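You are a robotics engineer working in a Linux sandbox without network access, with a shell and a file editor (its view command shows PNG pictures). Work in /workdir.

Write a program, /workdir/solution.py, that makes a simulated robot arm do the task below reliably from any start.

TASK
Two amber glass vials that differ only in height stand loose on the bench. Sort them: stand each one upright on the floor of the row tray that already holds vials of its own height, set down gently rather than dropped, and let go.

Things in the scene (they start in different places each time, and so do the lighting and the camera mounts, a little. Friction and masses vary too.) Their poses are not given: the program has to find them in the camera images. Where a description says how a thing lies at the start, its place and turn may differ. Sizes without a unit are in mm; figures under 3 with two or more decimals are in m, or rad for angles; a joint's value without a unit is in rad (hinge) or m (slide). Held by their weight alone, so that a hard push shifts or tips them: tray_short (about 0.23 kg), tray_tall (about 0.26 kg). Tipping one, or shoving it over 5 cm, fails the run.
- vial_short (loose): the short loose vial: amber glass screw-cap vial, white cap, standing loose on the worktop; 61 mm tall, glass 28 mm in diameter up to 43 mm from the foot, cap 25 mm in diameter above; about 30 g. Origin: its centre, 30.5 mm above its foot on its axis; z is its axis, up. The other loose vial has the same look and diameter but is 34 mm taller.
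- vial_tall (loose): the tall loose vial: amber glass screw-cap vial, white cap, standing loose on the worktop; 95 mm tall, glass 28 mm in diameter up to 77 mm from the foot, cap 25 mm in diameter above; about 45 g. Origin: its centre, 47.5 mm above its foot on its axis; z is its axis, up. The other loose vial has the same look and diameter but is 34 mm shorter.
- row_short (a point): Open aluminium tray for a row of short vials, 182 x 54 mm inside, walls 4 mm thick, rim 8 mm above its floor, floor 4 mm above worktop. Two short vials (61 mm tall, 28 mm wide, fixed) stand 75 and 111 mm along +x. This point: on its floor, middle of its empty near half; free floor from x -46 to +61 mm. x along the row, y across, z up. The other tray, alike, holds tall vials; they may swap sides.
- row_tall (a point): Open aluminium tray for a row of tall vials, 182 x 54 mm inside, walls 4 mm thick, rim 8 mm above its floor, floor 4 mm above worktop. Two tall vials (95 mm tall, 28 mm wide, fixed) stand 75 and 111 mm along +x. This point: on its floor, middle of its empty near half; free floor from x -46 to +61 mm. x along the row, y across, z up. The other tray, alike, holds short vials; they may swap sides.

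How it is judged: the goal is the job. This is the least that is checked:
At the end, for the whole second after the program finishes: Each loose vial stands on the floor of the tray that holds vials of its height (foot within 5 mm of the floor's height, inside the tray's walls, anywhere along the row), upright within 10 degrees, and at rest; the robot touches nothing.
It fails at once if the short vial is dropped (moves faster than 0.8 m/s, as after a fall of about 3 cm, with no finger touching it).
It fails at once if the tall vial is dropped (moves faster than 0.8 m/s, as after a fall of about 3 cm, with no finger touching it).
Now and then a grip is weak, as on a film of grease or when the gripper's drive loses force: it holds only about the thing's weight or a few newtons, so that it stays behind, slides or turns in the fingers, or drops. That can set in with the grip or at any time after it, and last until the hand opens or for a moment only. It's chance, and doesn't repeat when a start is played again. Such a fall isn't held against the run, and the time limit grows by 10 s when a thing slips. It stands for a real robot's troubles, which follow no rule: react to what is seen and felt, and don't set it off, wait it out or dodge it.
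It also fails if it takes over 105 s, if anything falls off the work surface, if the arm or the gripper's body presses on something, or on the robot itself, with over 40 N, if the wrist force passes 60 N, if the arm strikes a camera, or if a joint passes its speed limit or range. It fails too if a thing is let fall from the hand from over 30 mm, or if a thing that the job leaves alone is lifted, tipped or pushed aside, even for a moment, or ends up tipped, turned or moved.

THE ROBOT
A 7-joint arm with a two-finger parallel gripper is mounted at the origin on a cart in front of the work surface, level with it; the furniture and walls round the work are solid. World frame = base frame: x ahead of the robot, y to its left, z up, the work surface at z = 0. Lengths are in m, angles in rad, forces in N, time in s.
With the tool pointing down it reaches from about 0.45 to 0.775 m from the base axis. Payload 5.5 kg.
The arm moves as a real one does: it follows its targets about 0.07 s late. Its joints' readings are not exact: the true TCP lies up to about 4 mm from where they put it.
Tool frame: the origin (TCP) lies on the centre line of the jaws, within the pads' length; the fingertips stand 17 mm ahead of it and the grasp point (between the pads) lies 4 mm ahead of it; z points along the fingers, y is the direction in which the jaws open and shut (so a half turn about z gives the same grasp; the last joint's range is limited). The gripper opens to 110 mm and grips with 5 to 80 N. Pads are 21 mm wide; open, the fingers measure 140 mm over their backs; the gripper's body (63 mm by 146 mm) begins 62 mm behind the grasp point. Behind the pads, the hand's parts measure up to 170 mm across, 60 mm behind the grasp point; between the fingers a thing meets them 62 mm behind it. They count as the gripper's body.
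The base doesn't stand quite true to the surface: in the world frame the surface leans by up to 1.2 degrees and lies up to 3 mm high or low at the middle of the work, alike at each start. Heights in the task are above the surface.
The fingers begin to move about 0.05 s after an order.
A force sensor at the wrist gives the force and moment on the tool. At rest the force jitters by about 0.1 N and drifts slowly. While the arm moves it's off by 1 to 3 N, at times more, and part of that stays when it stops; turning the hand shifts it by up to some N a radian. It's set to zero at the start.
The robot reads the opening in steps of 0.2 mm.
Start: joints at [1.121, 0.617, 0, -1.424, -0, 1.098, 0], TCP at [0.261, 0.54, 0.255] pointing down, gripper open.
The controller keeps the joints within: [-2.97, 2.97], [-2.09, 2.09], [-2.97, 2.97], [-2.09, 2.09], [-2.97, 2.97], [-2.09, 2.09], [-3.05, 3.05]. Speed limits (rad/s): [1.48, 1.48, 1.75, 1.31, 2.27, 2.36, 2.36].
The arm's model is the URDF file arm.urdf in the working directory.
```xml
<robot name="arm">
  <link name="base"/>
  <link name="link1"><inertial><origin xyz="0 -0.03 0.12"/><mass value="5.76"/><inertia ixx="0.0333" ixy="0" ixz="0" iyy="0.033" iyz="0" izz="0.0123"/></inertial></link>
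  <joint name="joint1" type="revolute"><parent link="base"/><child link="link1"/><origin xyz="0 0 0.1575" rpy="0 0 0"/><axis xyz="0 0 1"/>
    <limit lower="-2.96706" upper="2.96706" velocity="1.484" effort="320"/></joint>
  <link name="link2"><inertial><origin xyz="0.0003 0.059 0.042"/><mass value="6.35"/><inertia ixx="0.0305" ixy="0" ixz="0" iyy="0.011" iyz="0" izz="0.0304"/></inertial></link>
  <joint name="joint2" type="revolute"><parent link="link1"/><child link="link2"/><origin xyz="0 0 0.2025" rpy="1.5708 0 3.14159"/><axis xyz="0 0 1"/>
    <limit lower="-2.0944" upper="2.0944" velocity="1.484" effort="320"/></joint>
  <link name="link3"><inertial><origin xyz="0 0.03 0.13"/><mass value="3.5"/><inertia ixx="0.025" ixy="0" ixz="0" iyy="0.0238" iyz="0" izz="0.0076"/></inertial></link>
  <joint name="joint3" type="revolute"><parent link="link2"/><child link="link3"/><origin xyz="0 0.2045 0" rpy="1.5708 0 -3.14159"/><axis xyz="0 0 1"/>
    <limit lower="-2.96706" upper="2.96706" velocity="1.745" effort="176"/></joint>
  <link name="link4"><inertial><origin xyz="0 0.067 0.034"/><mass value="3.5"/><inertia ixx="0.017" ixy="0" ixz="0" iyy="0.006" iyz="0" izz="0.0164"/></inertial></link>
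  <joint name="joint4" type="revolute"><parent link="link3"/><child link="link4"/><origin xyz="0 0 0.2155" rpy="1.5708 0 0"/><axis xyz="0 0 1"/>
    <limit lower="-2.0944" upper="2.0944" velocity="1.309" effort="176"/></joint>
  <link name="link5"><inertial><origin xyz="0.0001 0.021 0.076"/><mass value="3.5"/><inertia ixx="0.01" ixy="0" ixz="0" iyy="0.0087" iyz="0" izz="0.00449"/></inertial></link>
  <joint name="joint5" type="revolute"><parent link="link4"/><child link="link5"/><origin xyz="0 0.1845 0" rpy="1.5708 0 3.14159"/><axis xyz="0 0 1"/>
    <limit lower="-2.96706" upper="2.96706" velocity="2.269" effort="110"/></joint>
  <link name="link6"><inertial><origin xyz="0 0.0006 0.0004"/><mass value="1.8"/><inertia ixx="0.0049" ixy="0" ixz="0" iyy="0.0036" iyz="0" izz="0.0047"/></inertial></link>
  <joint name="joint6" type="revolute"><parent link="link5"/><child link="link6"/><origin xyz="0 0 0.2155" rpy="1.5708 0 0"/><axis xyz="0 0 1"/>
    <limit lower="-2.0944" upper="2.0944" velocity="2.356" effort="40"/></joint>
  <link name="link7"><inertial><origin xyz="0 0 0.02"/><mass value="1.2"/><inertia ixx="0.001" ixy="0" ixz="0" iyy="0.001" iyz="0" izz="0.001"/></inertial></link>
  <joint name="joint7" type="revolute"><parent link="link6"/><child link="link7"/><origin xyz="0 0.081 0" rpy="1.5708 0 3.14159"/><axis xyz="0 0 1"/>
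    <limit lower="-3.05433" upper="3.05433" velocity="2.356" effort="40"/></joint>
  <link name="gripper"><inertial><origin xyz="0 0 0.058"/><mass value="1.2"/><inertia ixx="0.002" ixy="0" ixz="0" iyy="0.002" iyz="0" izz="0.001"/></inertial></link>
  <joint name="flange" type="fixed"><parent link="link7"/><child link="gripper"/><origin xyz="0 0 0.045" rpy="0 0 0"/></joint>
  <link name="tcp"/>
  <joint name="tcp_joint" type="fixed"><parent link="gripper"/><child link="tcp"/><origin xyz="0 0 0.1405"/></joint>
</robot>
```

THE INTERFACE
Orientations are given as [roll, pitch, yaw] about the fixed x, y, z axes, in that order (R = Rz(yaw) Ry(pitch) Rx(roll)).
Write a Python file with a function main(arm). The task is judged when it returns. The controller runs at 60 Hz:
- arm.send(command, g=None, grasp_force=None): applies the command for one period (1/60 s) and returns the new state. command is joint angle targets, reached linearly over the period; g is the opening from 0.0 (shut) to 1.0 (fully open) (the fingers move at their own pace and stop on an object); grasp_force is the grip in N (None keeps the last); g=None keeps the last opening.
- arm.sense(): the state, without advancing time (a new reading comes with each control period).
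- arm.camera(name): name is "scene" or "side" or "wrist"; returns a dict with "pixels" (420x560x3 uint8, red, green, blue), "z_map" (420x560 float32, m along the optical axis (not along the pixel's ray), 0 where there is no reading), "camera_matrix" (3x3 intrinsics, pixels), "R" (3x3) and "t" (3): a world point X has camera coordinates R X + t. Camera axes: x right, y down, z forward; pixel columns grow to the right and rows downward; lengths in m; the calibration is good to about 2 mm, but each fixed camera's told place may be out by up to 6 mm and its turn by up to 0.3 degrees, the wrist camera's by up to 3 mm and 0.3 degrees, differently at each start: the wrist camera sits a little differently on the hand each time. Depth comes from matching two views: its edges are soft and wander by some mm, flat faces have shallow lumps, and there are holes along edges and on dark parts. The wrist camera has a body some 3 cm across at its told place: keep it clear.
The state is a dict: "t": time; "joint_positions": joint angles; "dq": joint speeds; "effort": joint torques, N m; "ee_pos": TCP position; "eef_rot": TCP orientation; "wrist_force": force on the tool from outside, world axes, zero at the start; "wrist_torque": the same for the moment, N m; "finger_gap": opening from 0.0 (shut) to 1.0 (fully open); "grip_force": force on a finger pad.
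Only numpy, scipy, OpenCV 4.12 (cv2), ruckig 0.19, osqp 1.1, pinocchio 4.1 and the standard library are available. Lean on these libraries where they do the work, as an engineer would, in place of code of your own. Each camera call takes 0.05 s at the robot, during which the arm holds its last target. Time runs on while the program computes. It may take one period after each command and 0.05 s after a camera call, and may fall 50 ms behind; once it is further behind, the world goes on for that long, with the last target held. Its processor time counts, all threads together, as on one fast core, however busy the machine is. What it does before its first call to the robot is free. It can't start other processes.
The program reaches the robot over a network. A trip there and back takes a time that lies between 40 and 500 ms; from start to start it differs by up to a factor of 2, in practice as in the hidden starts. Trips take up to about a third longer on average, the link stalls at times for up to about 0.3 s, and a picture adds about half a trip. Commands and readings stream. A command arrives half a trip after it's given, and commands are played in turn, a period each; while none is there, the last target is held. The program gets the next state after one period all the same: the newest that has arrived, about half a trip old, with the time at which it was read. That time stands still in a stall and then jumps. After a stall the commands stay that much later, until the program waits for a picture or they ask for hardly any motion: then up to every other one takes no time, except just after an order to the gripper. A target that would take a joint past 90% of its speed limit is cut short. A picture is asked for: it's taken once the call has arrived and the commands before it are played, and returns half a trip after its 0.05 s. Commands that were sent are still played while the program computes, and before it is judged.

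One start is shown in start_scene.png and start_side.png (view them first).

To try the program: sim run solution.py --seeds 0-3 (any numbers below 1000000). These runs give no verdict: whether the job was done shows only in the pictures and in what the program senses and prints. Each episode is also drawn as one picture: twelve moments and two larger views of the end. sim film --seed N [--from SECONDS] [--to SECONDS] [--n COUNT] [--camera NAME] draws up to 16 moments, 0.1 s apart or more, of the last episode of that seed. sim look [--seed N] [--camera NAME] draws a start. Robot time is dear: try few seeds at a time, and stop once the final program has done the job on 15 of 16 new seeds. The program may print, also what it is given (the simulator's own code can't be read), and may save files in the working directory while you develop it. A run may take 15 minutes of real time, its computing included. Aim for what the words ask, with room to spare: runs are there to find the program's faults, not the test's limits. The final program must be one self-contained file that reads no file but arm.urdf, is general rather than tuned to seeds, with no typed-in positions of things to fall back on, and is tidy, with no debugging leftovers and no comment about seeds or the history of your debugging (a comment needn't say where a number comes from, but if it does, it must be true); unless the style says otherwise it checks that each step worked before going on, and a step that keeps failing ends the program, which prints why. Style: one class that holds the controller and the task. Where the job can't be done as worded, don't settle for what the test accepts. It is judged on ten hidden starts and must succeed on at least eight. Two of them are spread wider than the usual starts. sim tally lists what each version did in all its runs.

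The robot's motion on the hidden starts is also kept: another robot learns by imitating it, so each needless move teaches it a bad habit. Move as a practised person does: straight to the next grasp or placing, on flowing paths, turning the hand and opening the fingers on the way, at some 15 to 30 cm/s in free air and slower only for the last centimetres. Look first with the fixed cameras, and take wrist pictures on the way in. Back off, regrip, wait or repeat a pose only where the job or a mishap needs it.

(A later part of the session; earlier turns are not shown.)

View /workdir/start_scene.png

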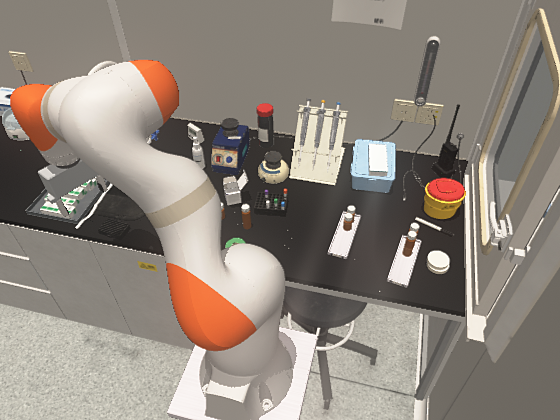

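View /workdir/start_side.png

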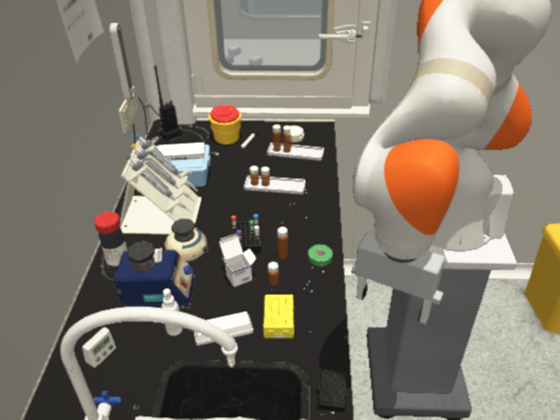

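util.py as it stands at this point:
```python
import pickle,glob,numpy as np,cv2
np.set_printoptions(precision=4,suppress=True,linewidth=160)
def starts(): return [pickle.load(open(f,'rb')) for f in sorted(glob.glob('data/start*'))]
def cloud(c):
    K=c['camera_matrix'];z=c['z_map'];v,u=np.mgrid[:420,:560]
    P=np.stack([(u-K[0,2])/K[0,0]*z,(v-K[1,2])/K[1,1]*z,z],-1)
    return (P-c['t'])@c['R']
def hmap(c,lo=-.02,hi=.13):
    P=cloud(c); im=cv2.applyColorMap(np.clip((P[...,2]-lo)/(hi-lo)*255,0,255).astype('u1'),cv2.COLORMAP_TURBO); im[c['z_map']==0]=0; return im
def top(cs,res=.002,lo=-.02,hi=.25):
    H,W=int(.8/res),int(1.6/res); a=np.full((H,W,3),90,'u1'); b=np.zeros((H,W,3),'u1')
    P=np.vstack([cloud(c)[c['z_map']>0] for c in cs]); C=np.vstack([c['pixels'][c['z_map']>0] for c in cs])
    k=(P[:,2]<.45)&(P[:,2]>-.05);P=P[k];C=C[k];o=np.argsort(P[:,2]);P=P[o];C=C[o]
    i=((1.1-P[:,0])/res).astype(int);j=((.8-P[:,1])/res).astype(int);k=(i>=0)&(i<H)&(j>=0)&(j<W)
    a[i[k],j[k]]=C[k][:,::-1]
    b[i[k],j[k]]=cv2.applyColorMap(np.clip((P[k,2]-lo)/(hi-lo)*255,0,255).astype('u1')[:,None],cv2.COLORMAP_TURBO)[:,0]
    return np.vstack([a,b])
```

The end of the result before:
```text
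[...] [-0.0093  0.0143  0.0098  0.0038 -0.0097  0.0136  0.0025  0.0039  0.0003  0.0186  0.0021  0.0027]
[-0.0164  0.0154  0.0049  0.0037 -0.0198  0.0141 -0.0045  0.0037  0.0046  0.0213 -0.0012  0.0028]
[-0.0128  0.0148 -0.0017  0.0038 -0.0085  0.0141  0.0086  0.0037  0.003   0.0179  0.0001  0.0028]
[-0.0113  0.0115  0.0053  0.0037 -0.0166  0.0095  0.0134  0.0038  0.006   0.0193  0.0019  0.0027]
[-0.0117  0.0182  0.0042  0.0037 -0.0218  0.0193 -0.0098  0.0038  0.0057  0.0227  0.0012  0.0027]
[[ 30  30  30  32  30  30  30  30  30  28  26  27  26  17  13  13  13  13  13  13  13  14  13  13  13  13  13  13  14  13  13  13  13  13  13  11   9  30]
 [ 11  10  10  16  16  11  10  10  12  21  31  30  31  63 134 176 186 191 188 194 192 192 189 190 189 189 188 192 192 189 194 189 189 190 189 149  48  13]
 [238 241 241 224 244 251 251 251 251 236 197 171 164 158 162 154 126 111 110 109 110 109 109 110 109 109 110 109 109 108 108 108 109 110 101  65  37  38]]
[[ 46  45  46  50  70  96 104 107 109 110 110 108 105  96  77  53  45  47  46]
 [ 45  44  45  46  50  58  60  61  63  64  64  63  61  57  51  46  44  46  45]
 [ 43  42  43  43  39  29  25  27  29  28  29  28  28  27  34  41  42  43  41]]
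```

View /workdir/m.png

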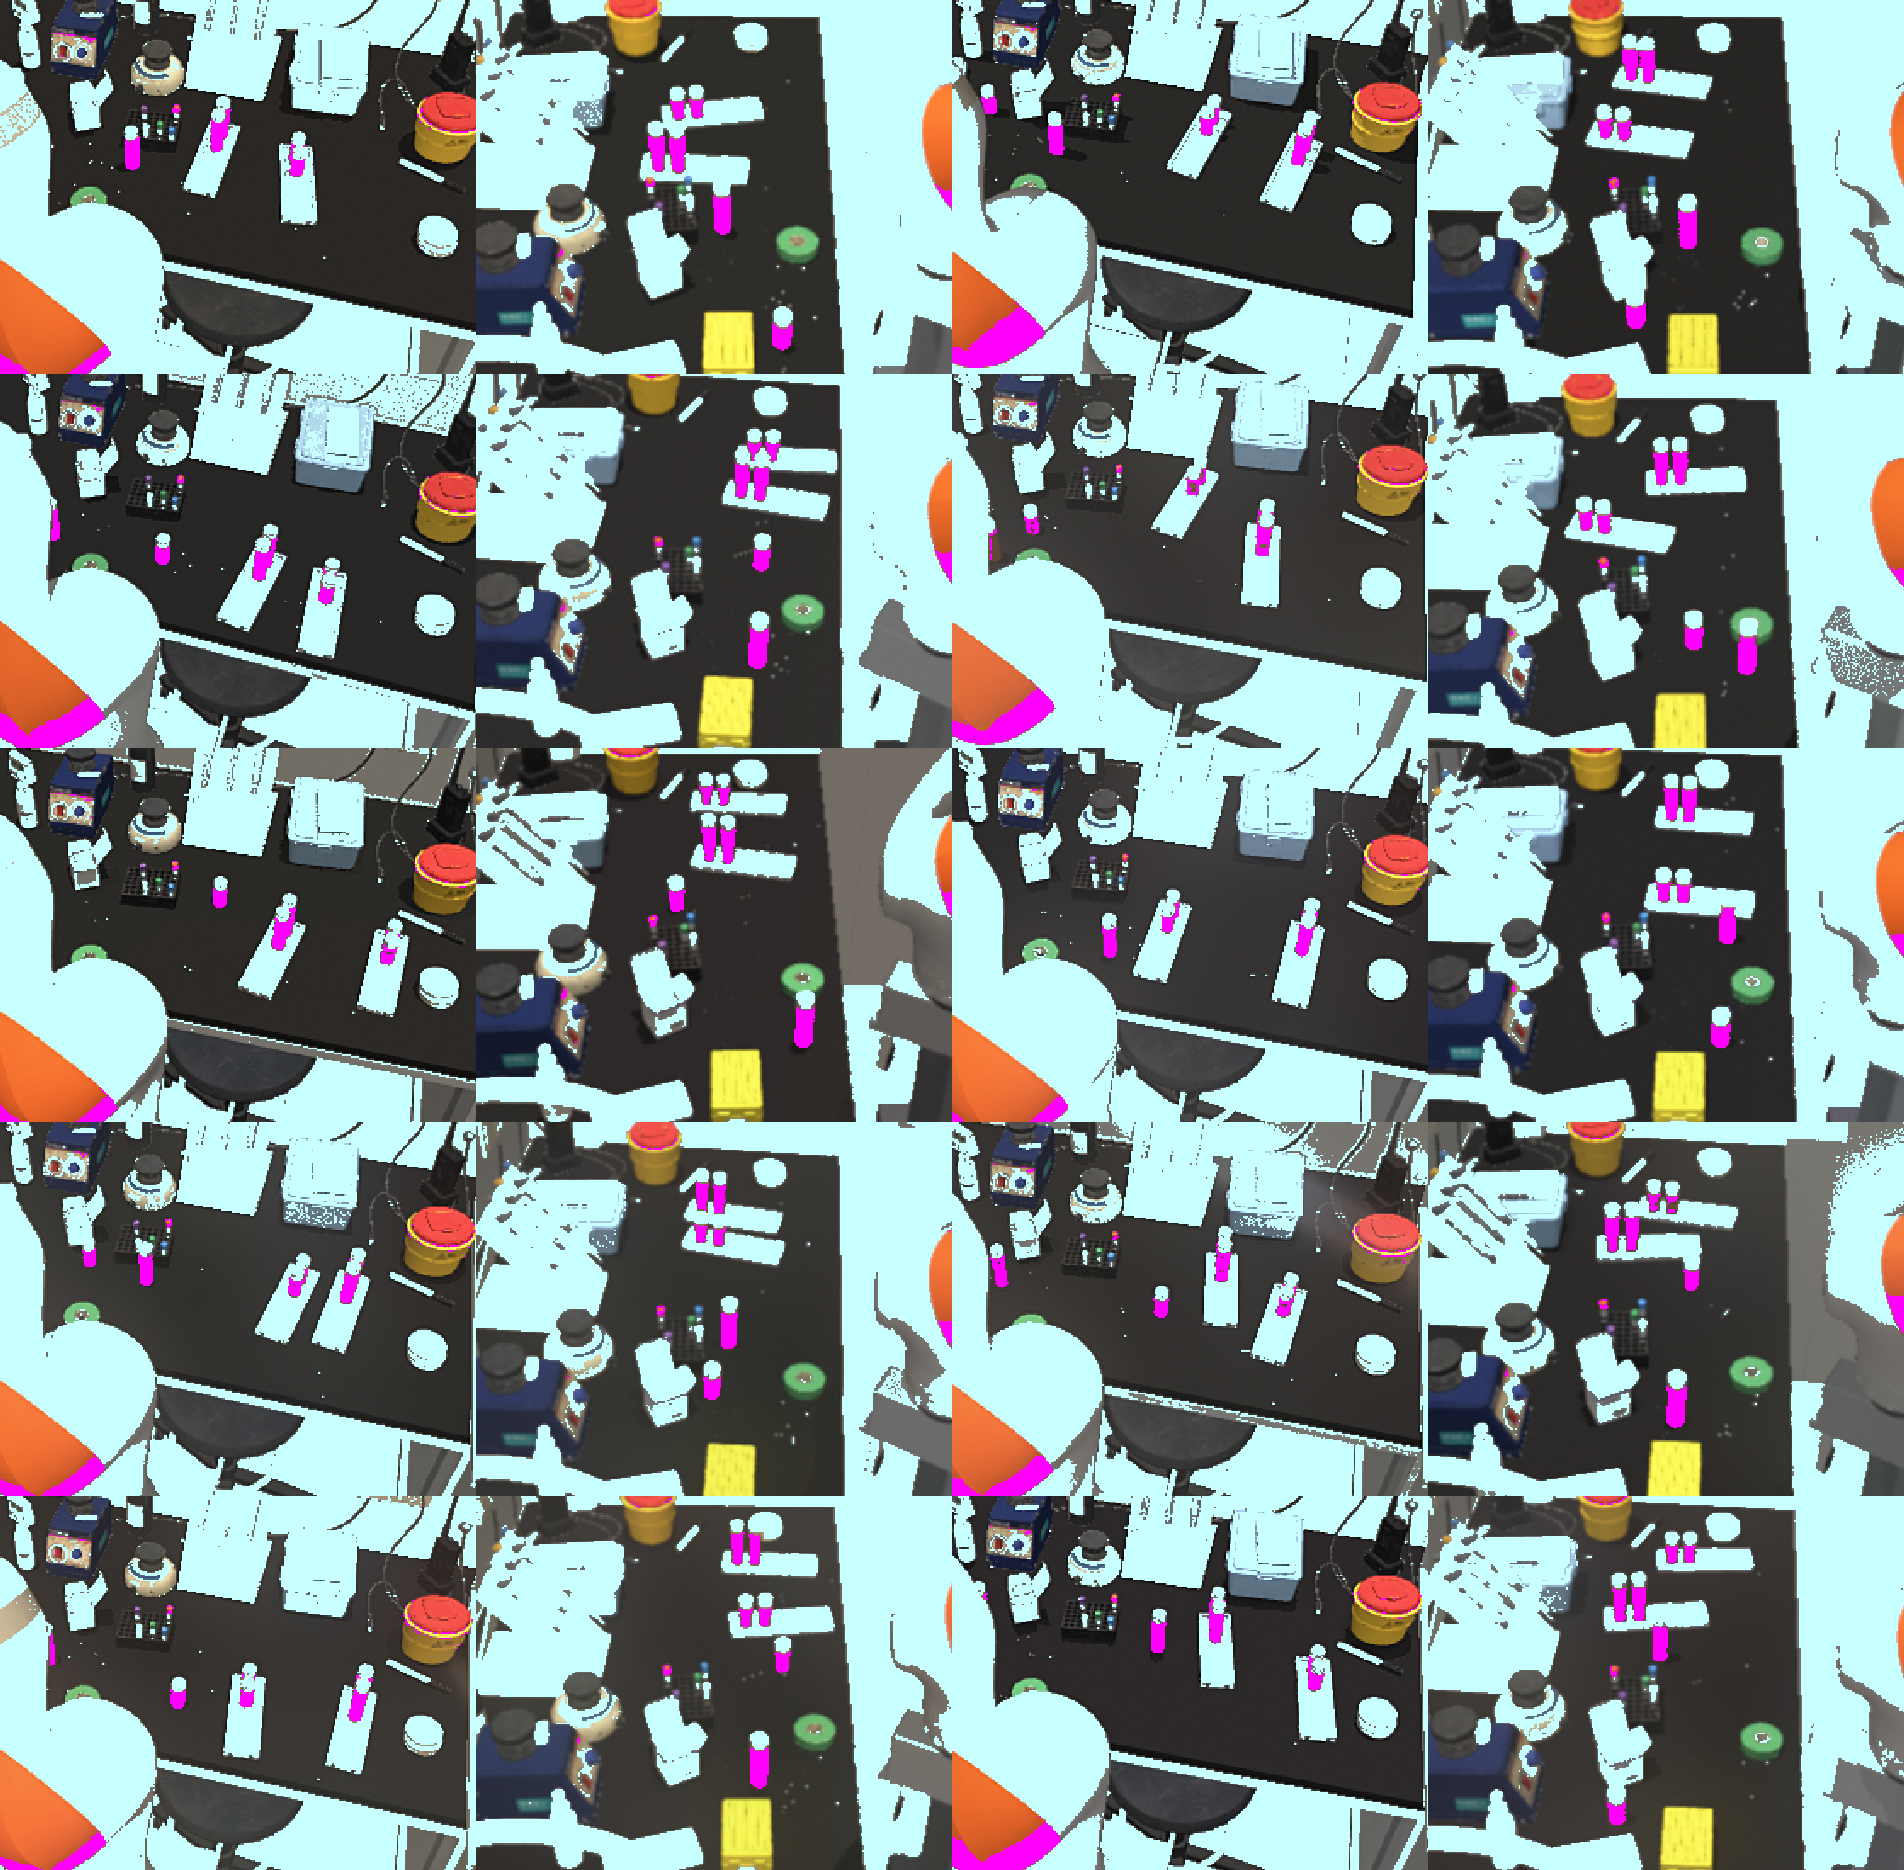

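```bash
cd /workdir; cat > probe.py <<'E'
import pickle, numpy as np, pinocchio as pin, cv2
from scipy.spatial.transform import Rotation as Ro
m=pin.buildModelFromUrdf('arm.urdf');D=m.createData();F=m.getFrameId('tcp')
def ik(q,p,R):
    for _ in range(3):
        J=pin.computeFrameJacobian(m,D,q,F,pin.LOCAL_WORLD_ALIGNED);T=pin.updateFramePlacement(m,D,F)
        e=np.r_[p-T.translation,pin.log3(R@T.rotation.T)]
        q=q+J.T@np.linalg.solve(J@J.T+1e-5*np.eye(6),e)
    return q
def ray(c,u,v,z):
    o=-c['R'].T@c['t'];d=c['R'].T@np.linalg.solve(c['camera_matrix'],[u,v,1]);return o+d*(z-o[2])/d[2]
def main(arm):
    s=arm.sense();S=dict(q=s['joint_positions'],x=np.r_[s['ee_pos'],s['eef_rot'][2]]);log=[];pics=[]
    def go(x,T,g=None,f=None,stop=None):
        x0=S['x'];n=int(T*60)
        for i in range(1,n+1):
            u=i/n;u=u**3*(10-15*u+6*u*u) if stop is None else u
            S['x']=y=x0+(np.array(x)-x0)*u
            S['q']=ik(S['q'],y[:3],Ro.from_euler('xyz',[np.pi,0,y[3]]).as_matrix());s=arm.send(S['q'],g,f);log.append((y,s))
            if stop and stop(s):break
    def pic():
        pics.append((arm.camera('wrist'),arm.sense(),S['x']));return pics[-1][0]
    c=arm.camera('side');v=ray(c,282.5,231,.095);t=ray(c,292,186,.004)
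    Y=-np.pi
    go([*v[:2],.17,Y],3.5,.6);c=pic()
    K=c['camera_matrix'];z=c['z_map'];vv,u=np.mgrid[:420,:560]
    P=(np.stack([(u-K[0,2])/K[0,0]*z,(vv-K[1,2])/K[1,1]*z,z],-1)-c['t'])@c['R']
    k=(z>0)&(np.linalg.norm(P[...,:2]-v[:2],axis=-1)<.035)&(P[...,2]>.085)&(P[...,2]<.11)&(c['pixels'].min(-1)>150)
    print(v,P[k].mean(0),k.sum());v=P[k].mean(0)
    pic()
    go([*v[:2],.13,Y],.7);pic()
    go([*v[:2],.066,Y],1);pic();go(S['x'],1.2,0,20);pic()
    go([*v[:2],.17,Y],1);go([*t[:2],.15,Y],2);pic();go([*t[:2],.10,Y],.7);pic();go([*t[:2],.075,Y],.7);go(S['x'],.4)
    f0=arm.sense()['wrist_force'][2]
    go([*t[:2],.055,Y],4,stop=lambda s:s['wrist_force'][2]-f0>3);go(S['x'],.6);pic()
    go(S['x'],1,.6);go([*t[:2],.17,Y],1);pic()
    pickle.dump((log,pics),open('data/probe.pkl','wb'))
E
sim run probe.py --seeds 0
python3 -c "
from util import *
log,p=pickle.load(open('data/probe.pkl','rb'))
r=[np.hstack([c['pixels'][...,::-1],hmap(c,-.02,.18)]) for c,_,_ in p];del r[1]
cv2.imwrite('m.png',np.vstack([np.hstack(r[i:i+2]) for i in range(0,8,2)]))
for y,s in log[::8]: print('%.2f'%s['t'],y[:3],s['ee_pos'],s['wrist_force'].round(2),'%.1f %.1f'%(s['finger_gap']*110,s['grip_force']))
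for c,s,x in p: print(-c['R'].T@c['t']-s['ee_pos'],s['ee_pos']-x[:3],s['t'])
"
```

View /workdir/m.png

```text
seed 0: stopped at 4.83 s: the program stopped with an error, or used up its computing time (4.83 s)
  peaks (forces smoothed over 0.04 s; joint_speed as a share of its limit): {'wrist_N': 1.1, 'joint_speed': 0.24}
  printed:
    /workdir/probe.py:29: RuntimeWarning: Mean of empty slice.
      print(v,P[k].mean(0),k.sum());v=P[k].mean(0)
    numpy/_core/_methods.py:136: RuntimeWarning: invalid value encountered in divide
      ret = um.true_divide(
    Traceback (most recent call last):
      File "/workdir/probe.py", line 31, in main
        go([*v[:2],.13,Y],.7);pic()
        ~~^^^^^^^^^^^^^^^^^^^
      File "/workdir/probe.py", line 19, in go
        S['q']=ik(S['q'],y[:3],Ro.from_euler('xyz',[np.pi,0,y[3]]).as_matrix());s=arm.send(S['q'],g,f);log.append((y,s))
                                                                                  ~~~~~~~~^^^^^^^^^^^^
    ValueError: expected 7 finite numbers
    [0.4851784  0.14937998 0.095     ] [nan nan nan] 0
seed 0 drawn, picture: /workdir/pics/film_11_0.png
1 run
Traceback (most recent call last):
  File "<string>", line 3, in <module>
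    log,p=pickle.load(open('data/probe.pkl','rb'))
                      ~~~~^^^^^^^^^^^^^^^^^^^^^^^
FileNotFoundError: [Errno 2] No such file or directory: 'data/probe.pkl'
```

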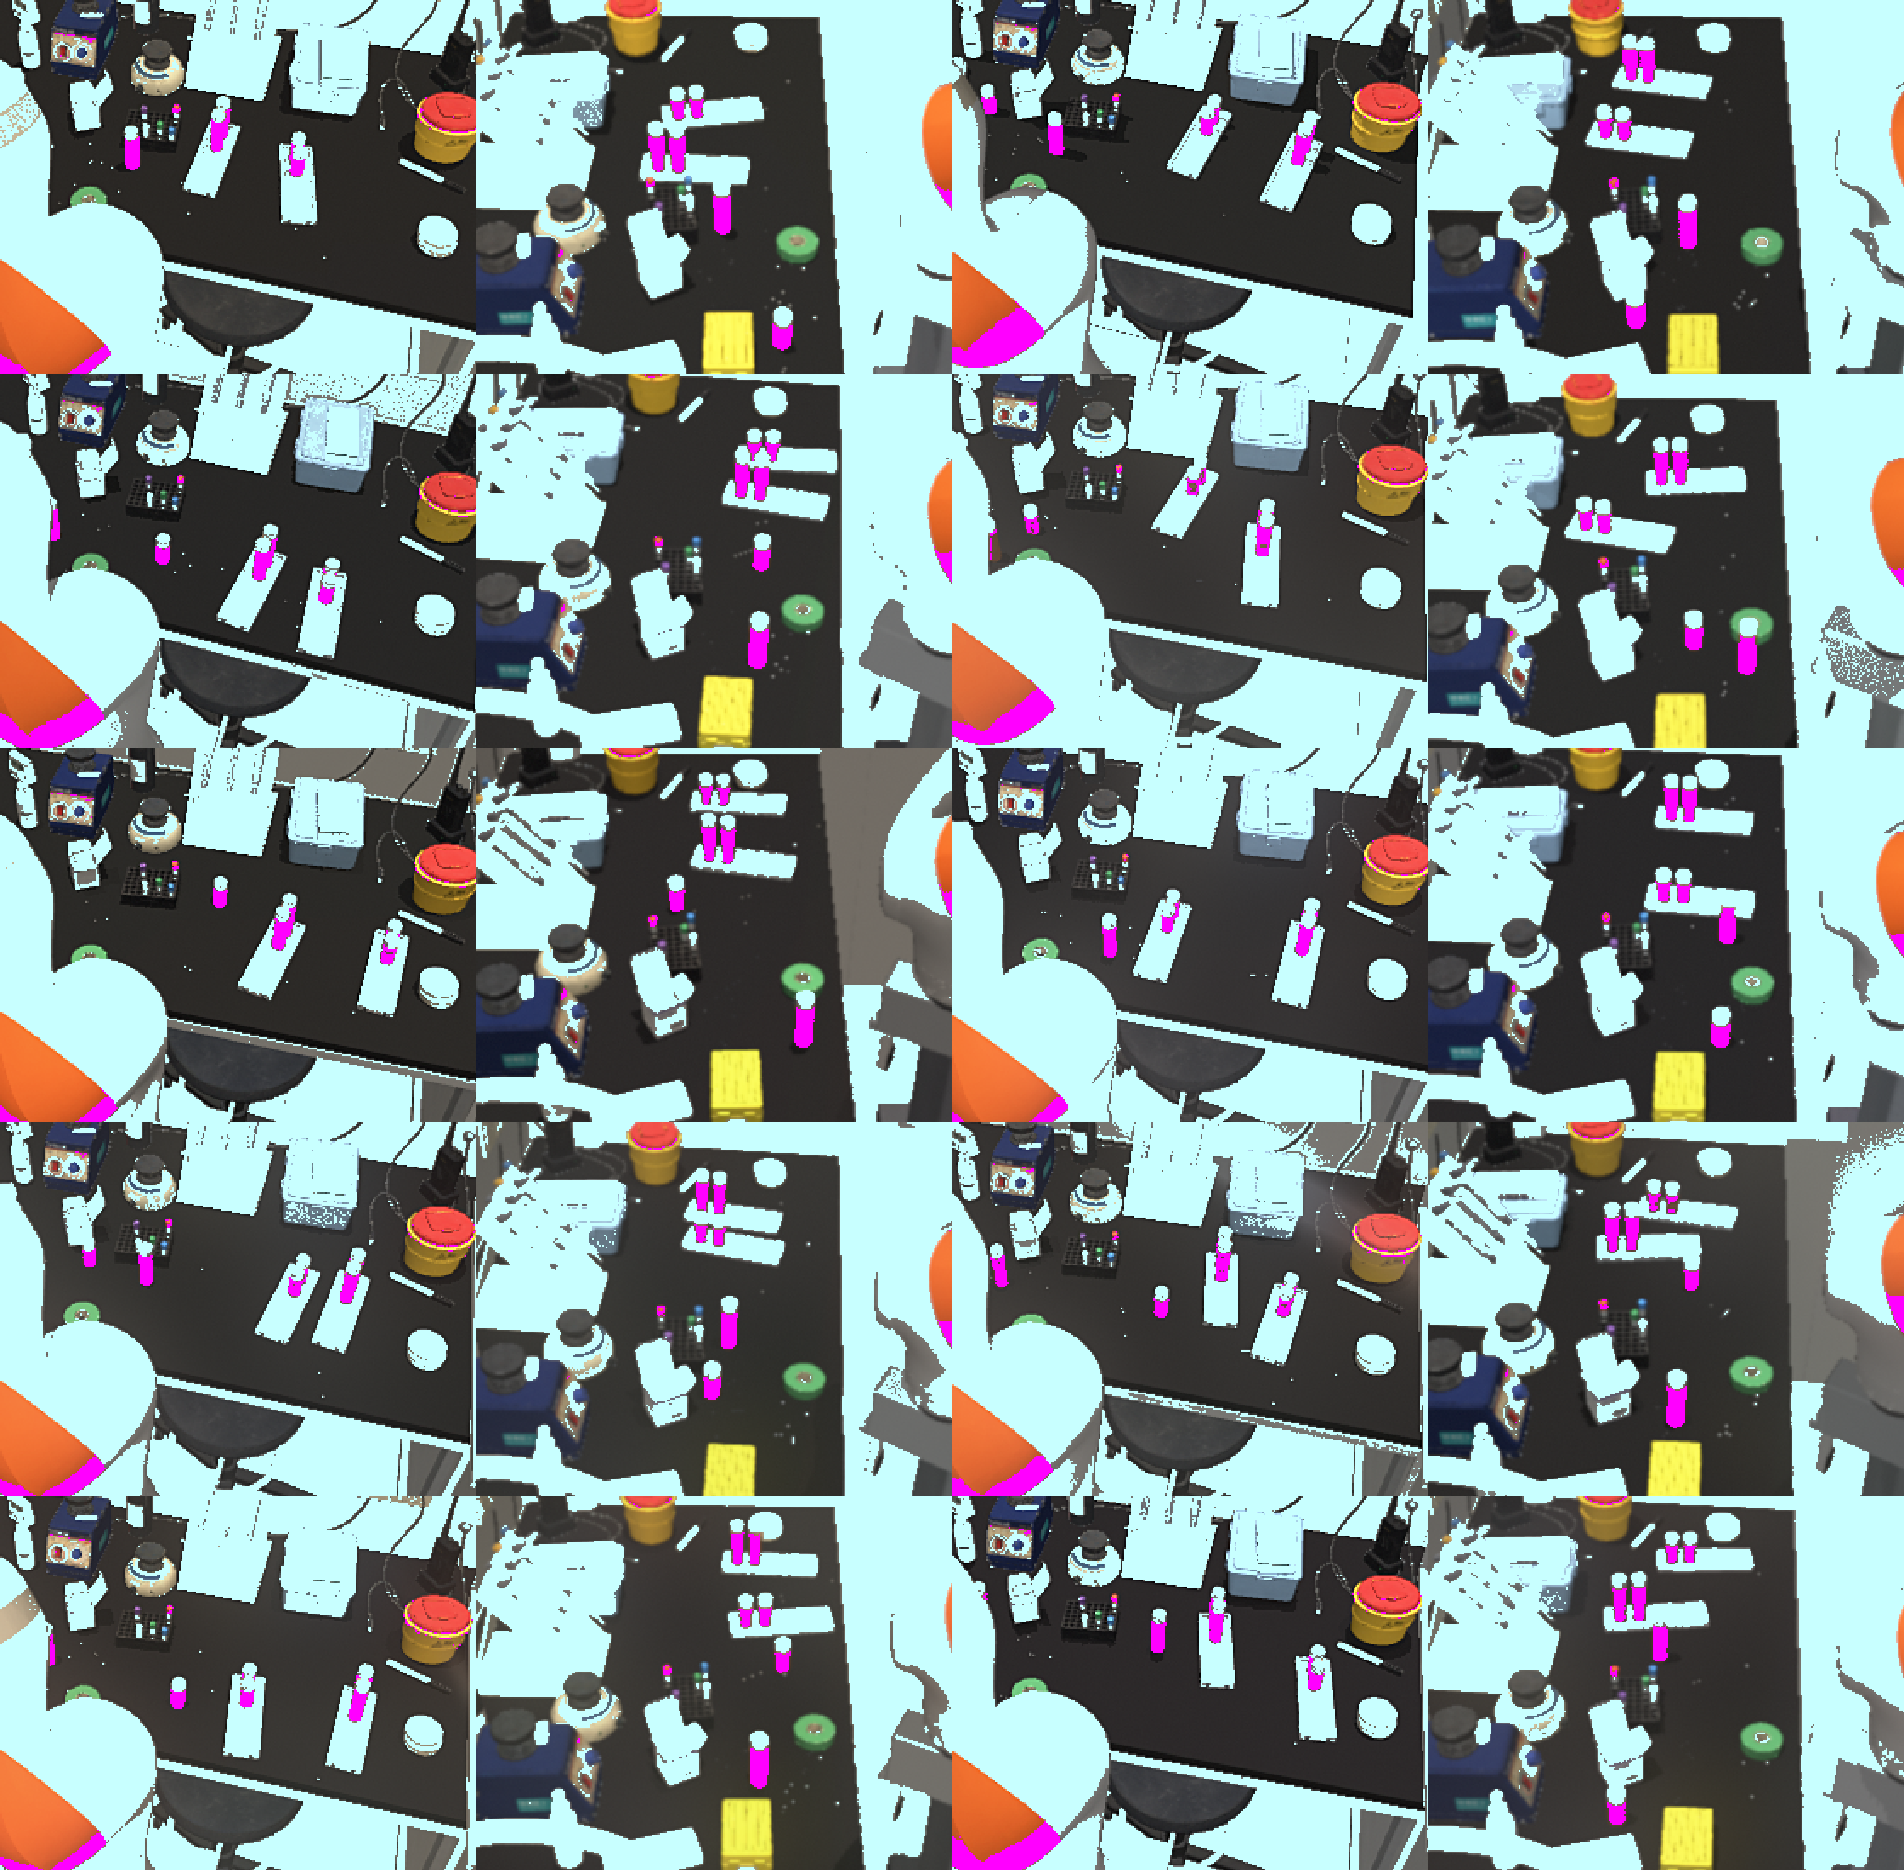

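```bash
cd /workdir; sed -i 's/ray(c,282.5,231/ray(c,318,257.6/; s/ray(c,292,186/ray(c,300.6,173/' probe.py
sim run probe.py --seeds 0
python3 -c "
from util import *
log,p=pickle.load(open('data/probe.pkl','rb'))
r=[np.hstack([c['pixels'][...,::-1],hmap(c,-.02,.18)]) for c,_,_ in p];del r[1]
cv2.imwrite('m.png',np.vstack([np.hstack(r[i:i+2]) for i in range(0,8,2)]))
for y,s in log[::8]: print('%.2f'%s['t'],y[:3],s['ee_pos'],s['wrist_force'].round(2),'%.1f %.1f'%(s['finger_gap']*110,s['grip_force']))
for c,s,x in p: print(-c['R'].T@c['t']-s['ee_pos'],s['ee_pos']-x[:3],s['t'])
"
```

View /workdir/m.png

```text
seed 0: stopped at 4.83 s: the program stopped with an error, or used up its computing time (4.83 s)
  peaks (forces smoothed over 0.04 s; joint_speed as a share of its limit): {'wrist_N': 0.81, 'joint_speed': 0.23}
  printed:
    /workdir/probe.py:29: RuntimeWarning: Mean of empty slice.
      print(v,P[k].mean(0),k.sum());v=P[k].mean(0)
    numpy/_core/_methods.py:136: RuntimeWarning: invalid value encountered in divide
      ret = um.true_divide(
    Traceback (most recent call last):
      File "/workdir/probe.py", line 31, in main
        go([*v[:2],.13,Y],.7);pic()
        ~~^^^^^^^^^^^^^^^^^^^
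      File "/workdir/probe.py", line 19, in go
        S['q']=ik(S['q'],y[:3],Ro.from_euler('xyz',[np.pi,0,y[3]]).as_matrix());s=arm.send(S['q'],g,f);log.append((y,s))
                                                                                  ~~~~~~~~^^^^^^^^^^^^
    ValueError: expected 7 finite numbers
    [0.39181153 0.24431396 0.095     ] [nan nan nan] 0
seed 0 drawn, picture: /workdir/pics/film_12_0.png
1 run
Traceback (most recent call last):
  File "<string>", line 3, in <module>
    log,p=pickle.load(open('data/probe.pkl','rb'))
                      ~~~~^^^^^^^^^^^^^^^^^^^^^^^
FileNotFoundError: [Errno 2] No such file or directory: 'data/probe.pkl'
```

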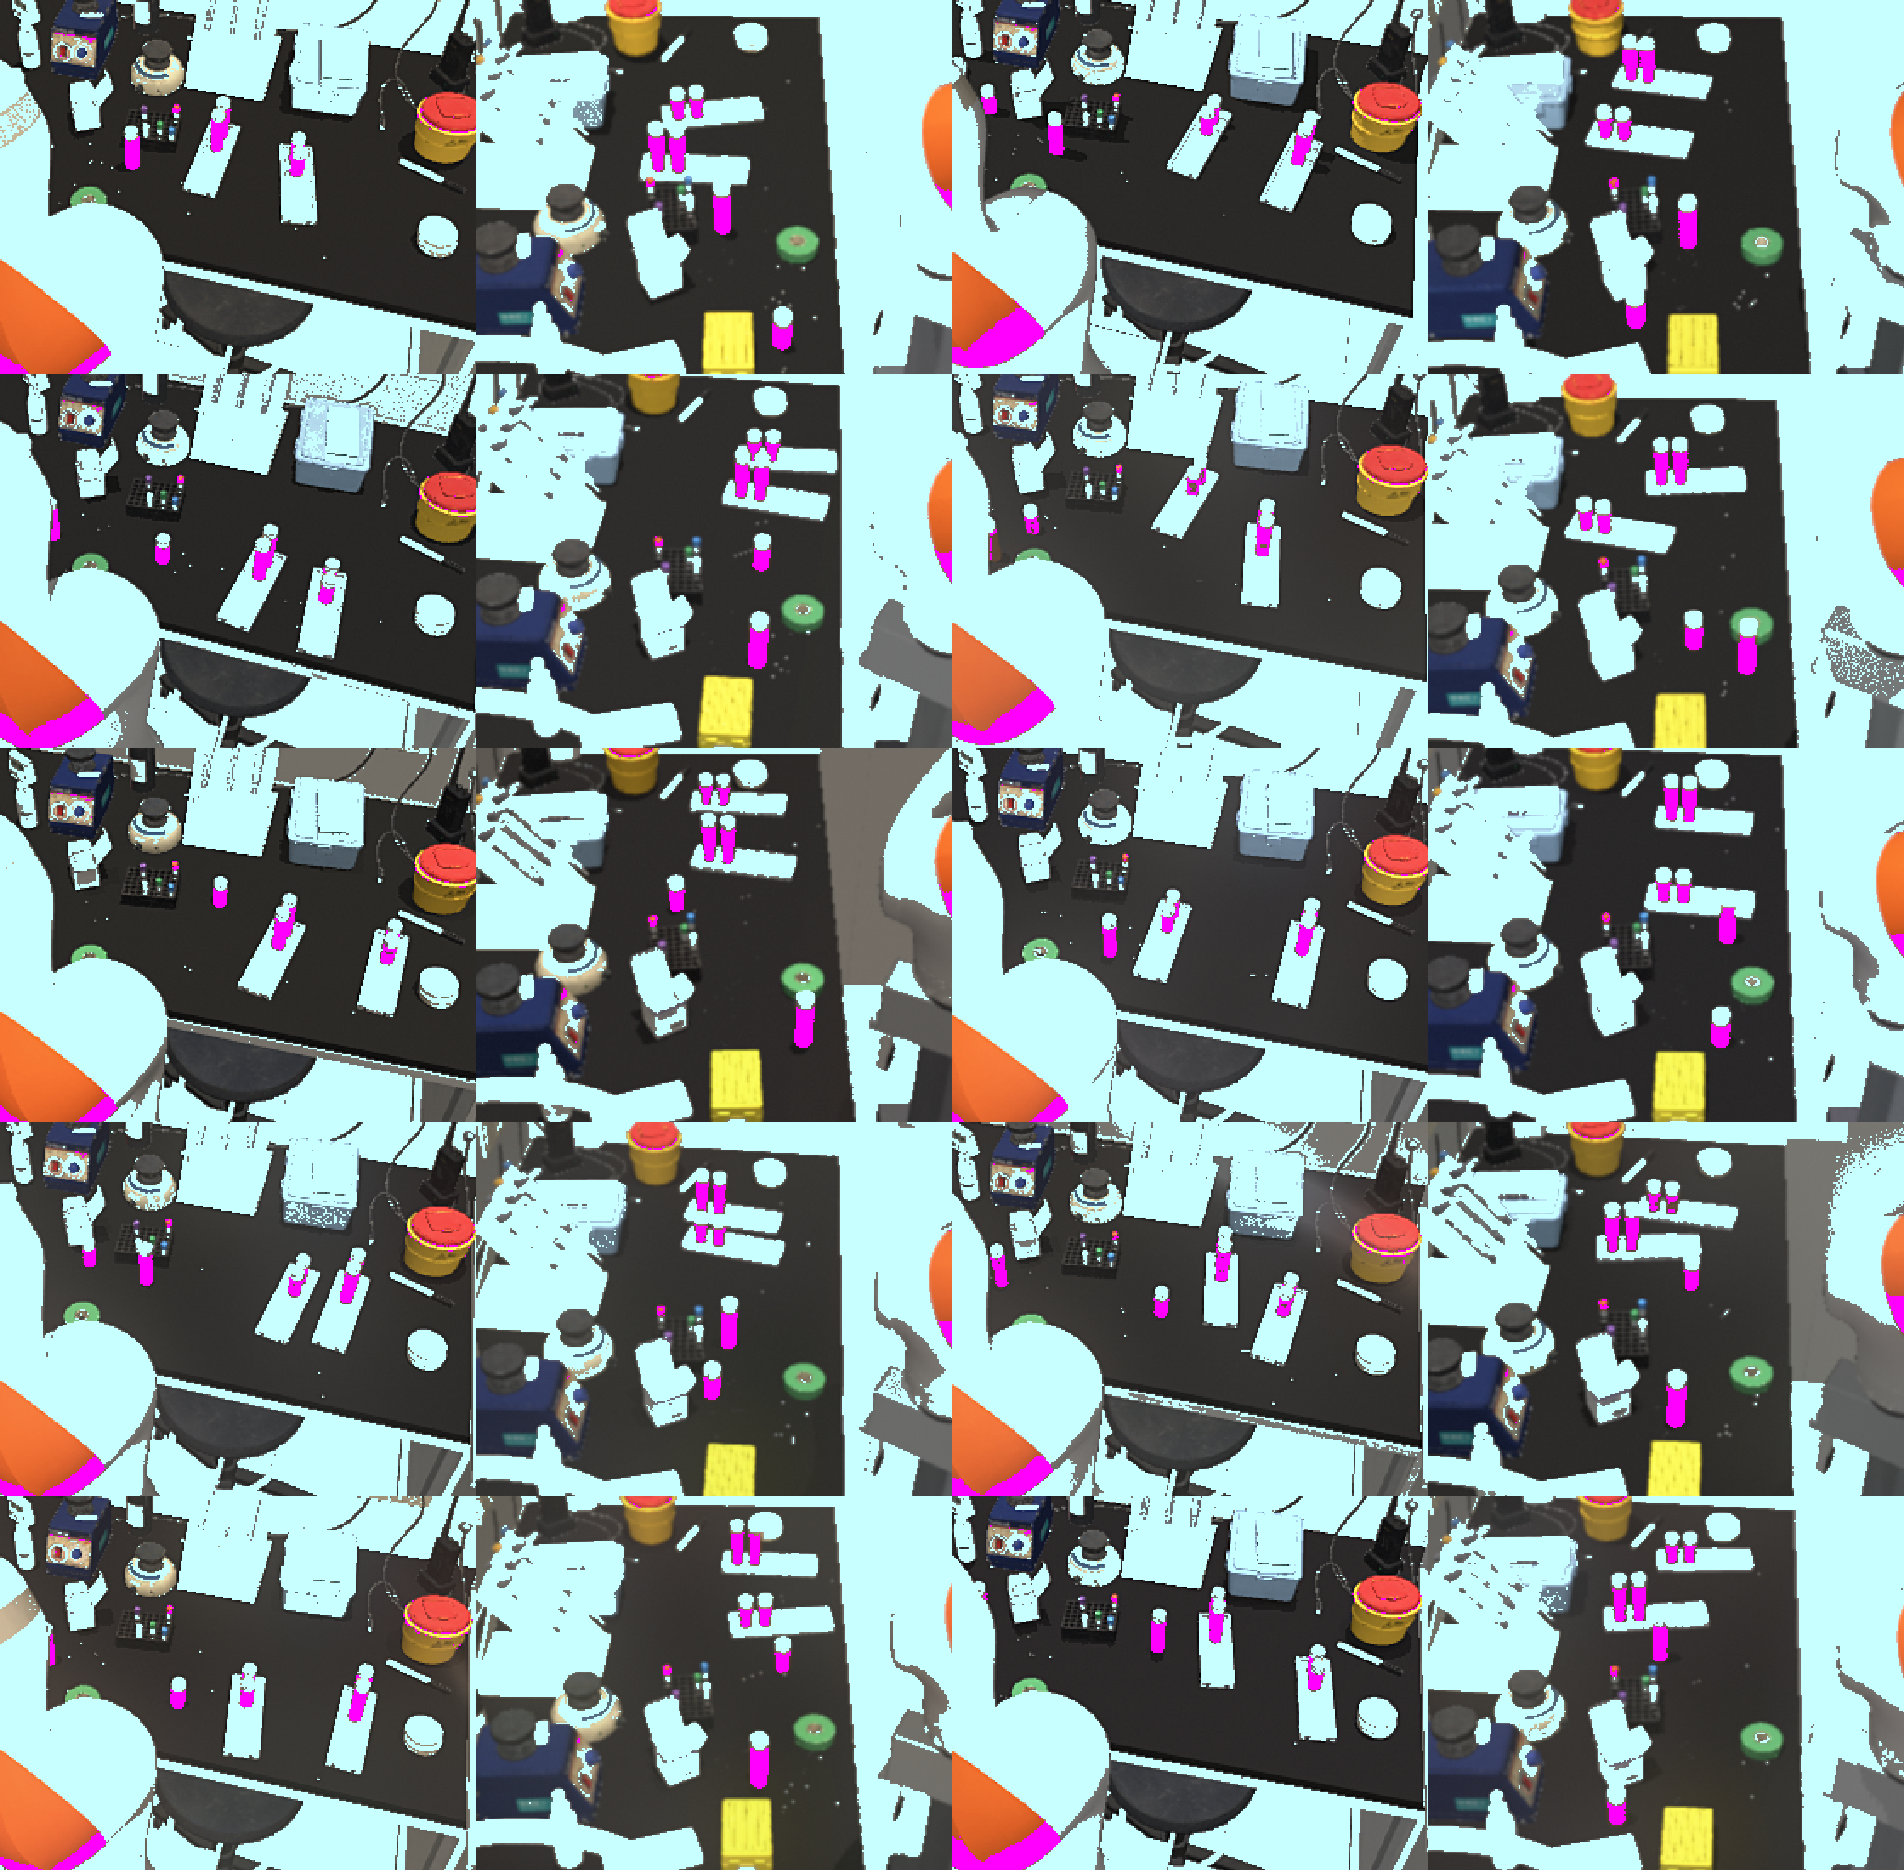

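View /workdir/pics/film_12_0.png

```bash
cd /workdir; ls . data pics; python3 -c "
from util import *
for d in starts(): c=d['side'];print(-c['R'].T@c['t'], d['wrist']['z_map'][d['wrist']['z_map']>0].min())
"
```

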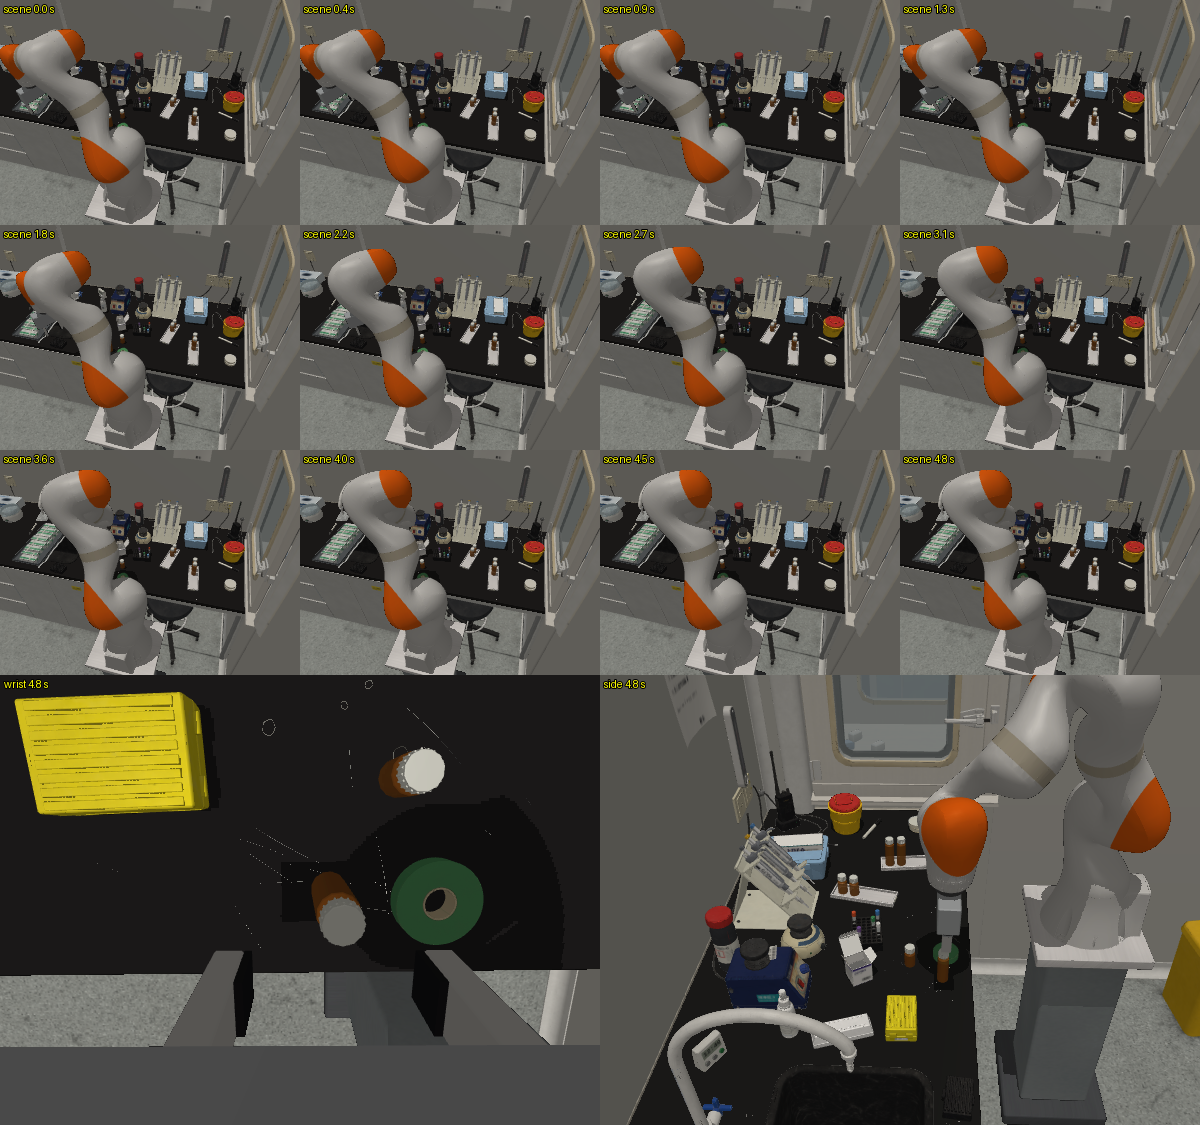

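```text
.:
arm.urdf
data
grab.py
m.png
m2.png
pics
probe.py
start_scene.png
start_side.png
t1.py
util.py

data:
start_1799188549052428195.pkl
start_1799188549066113594.pkl
start_1799188549121524001.pkl
start_1799188549473437800.pkl
start_1799188553217777296.pkl
start_1799188553493398320.pkl
start_1799188553495157150.pkl
start_1799188554552145137.pkl
start_1799188556915510386.pkl
start_1799188557023955000.pkl

pics:
film_11_0.png
film_12_0.png
look_1.png
look_10.png
look_11.png
look_12.png
look_13.png
look_2.png
look_3.png
look_4.png
look_5.png
look_6.png
look_7.png
look_8.png
look_9.png
[0.4694 1.2393 1.0973] 0.050361235
[0.4745 1.2343 1.0923] 0.050857853
[0.4514 1.2319 1.0893] 0.05000072
[0.4515 1.2346 1.0743] 0.050873462
[0.4802 1.2293 1.0829] 0.0500001
[0.4547 1.2292 1.0984] 0.05000076
[0.4585 1.2405 1.0981] 0.050001606
[0.4532 1.2156 1.0683] 0.05000547
[0.4803 1.2425 1.091 ] 0.050015915
[0.4704 1.2148 1.0807] 0.050012283
```

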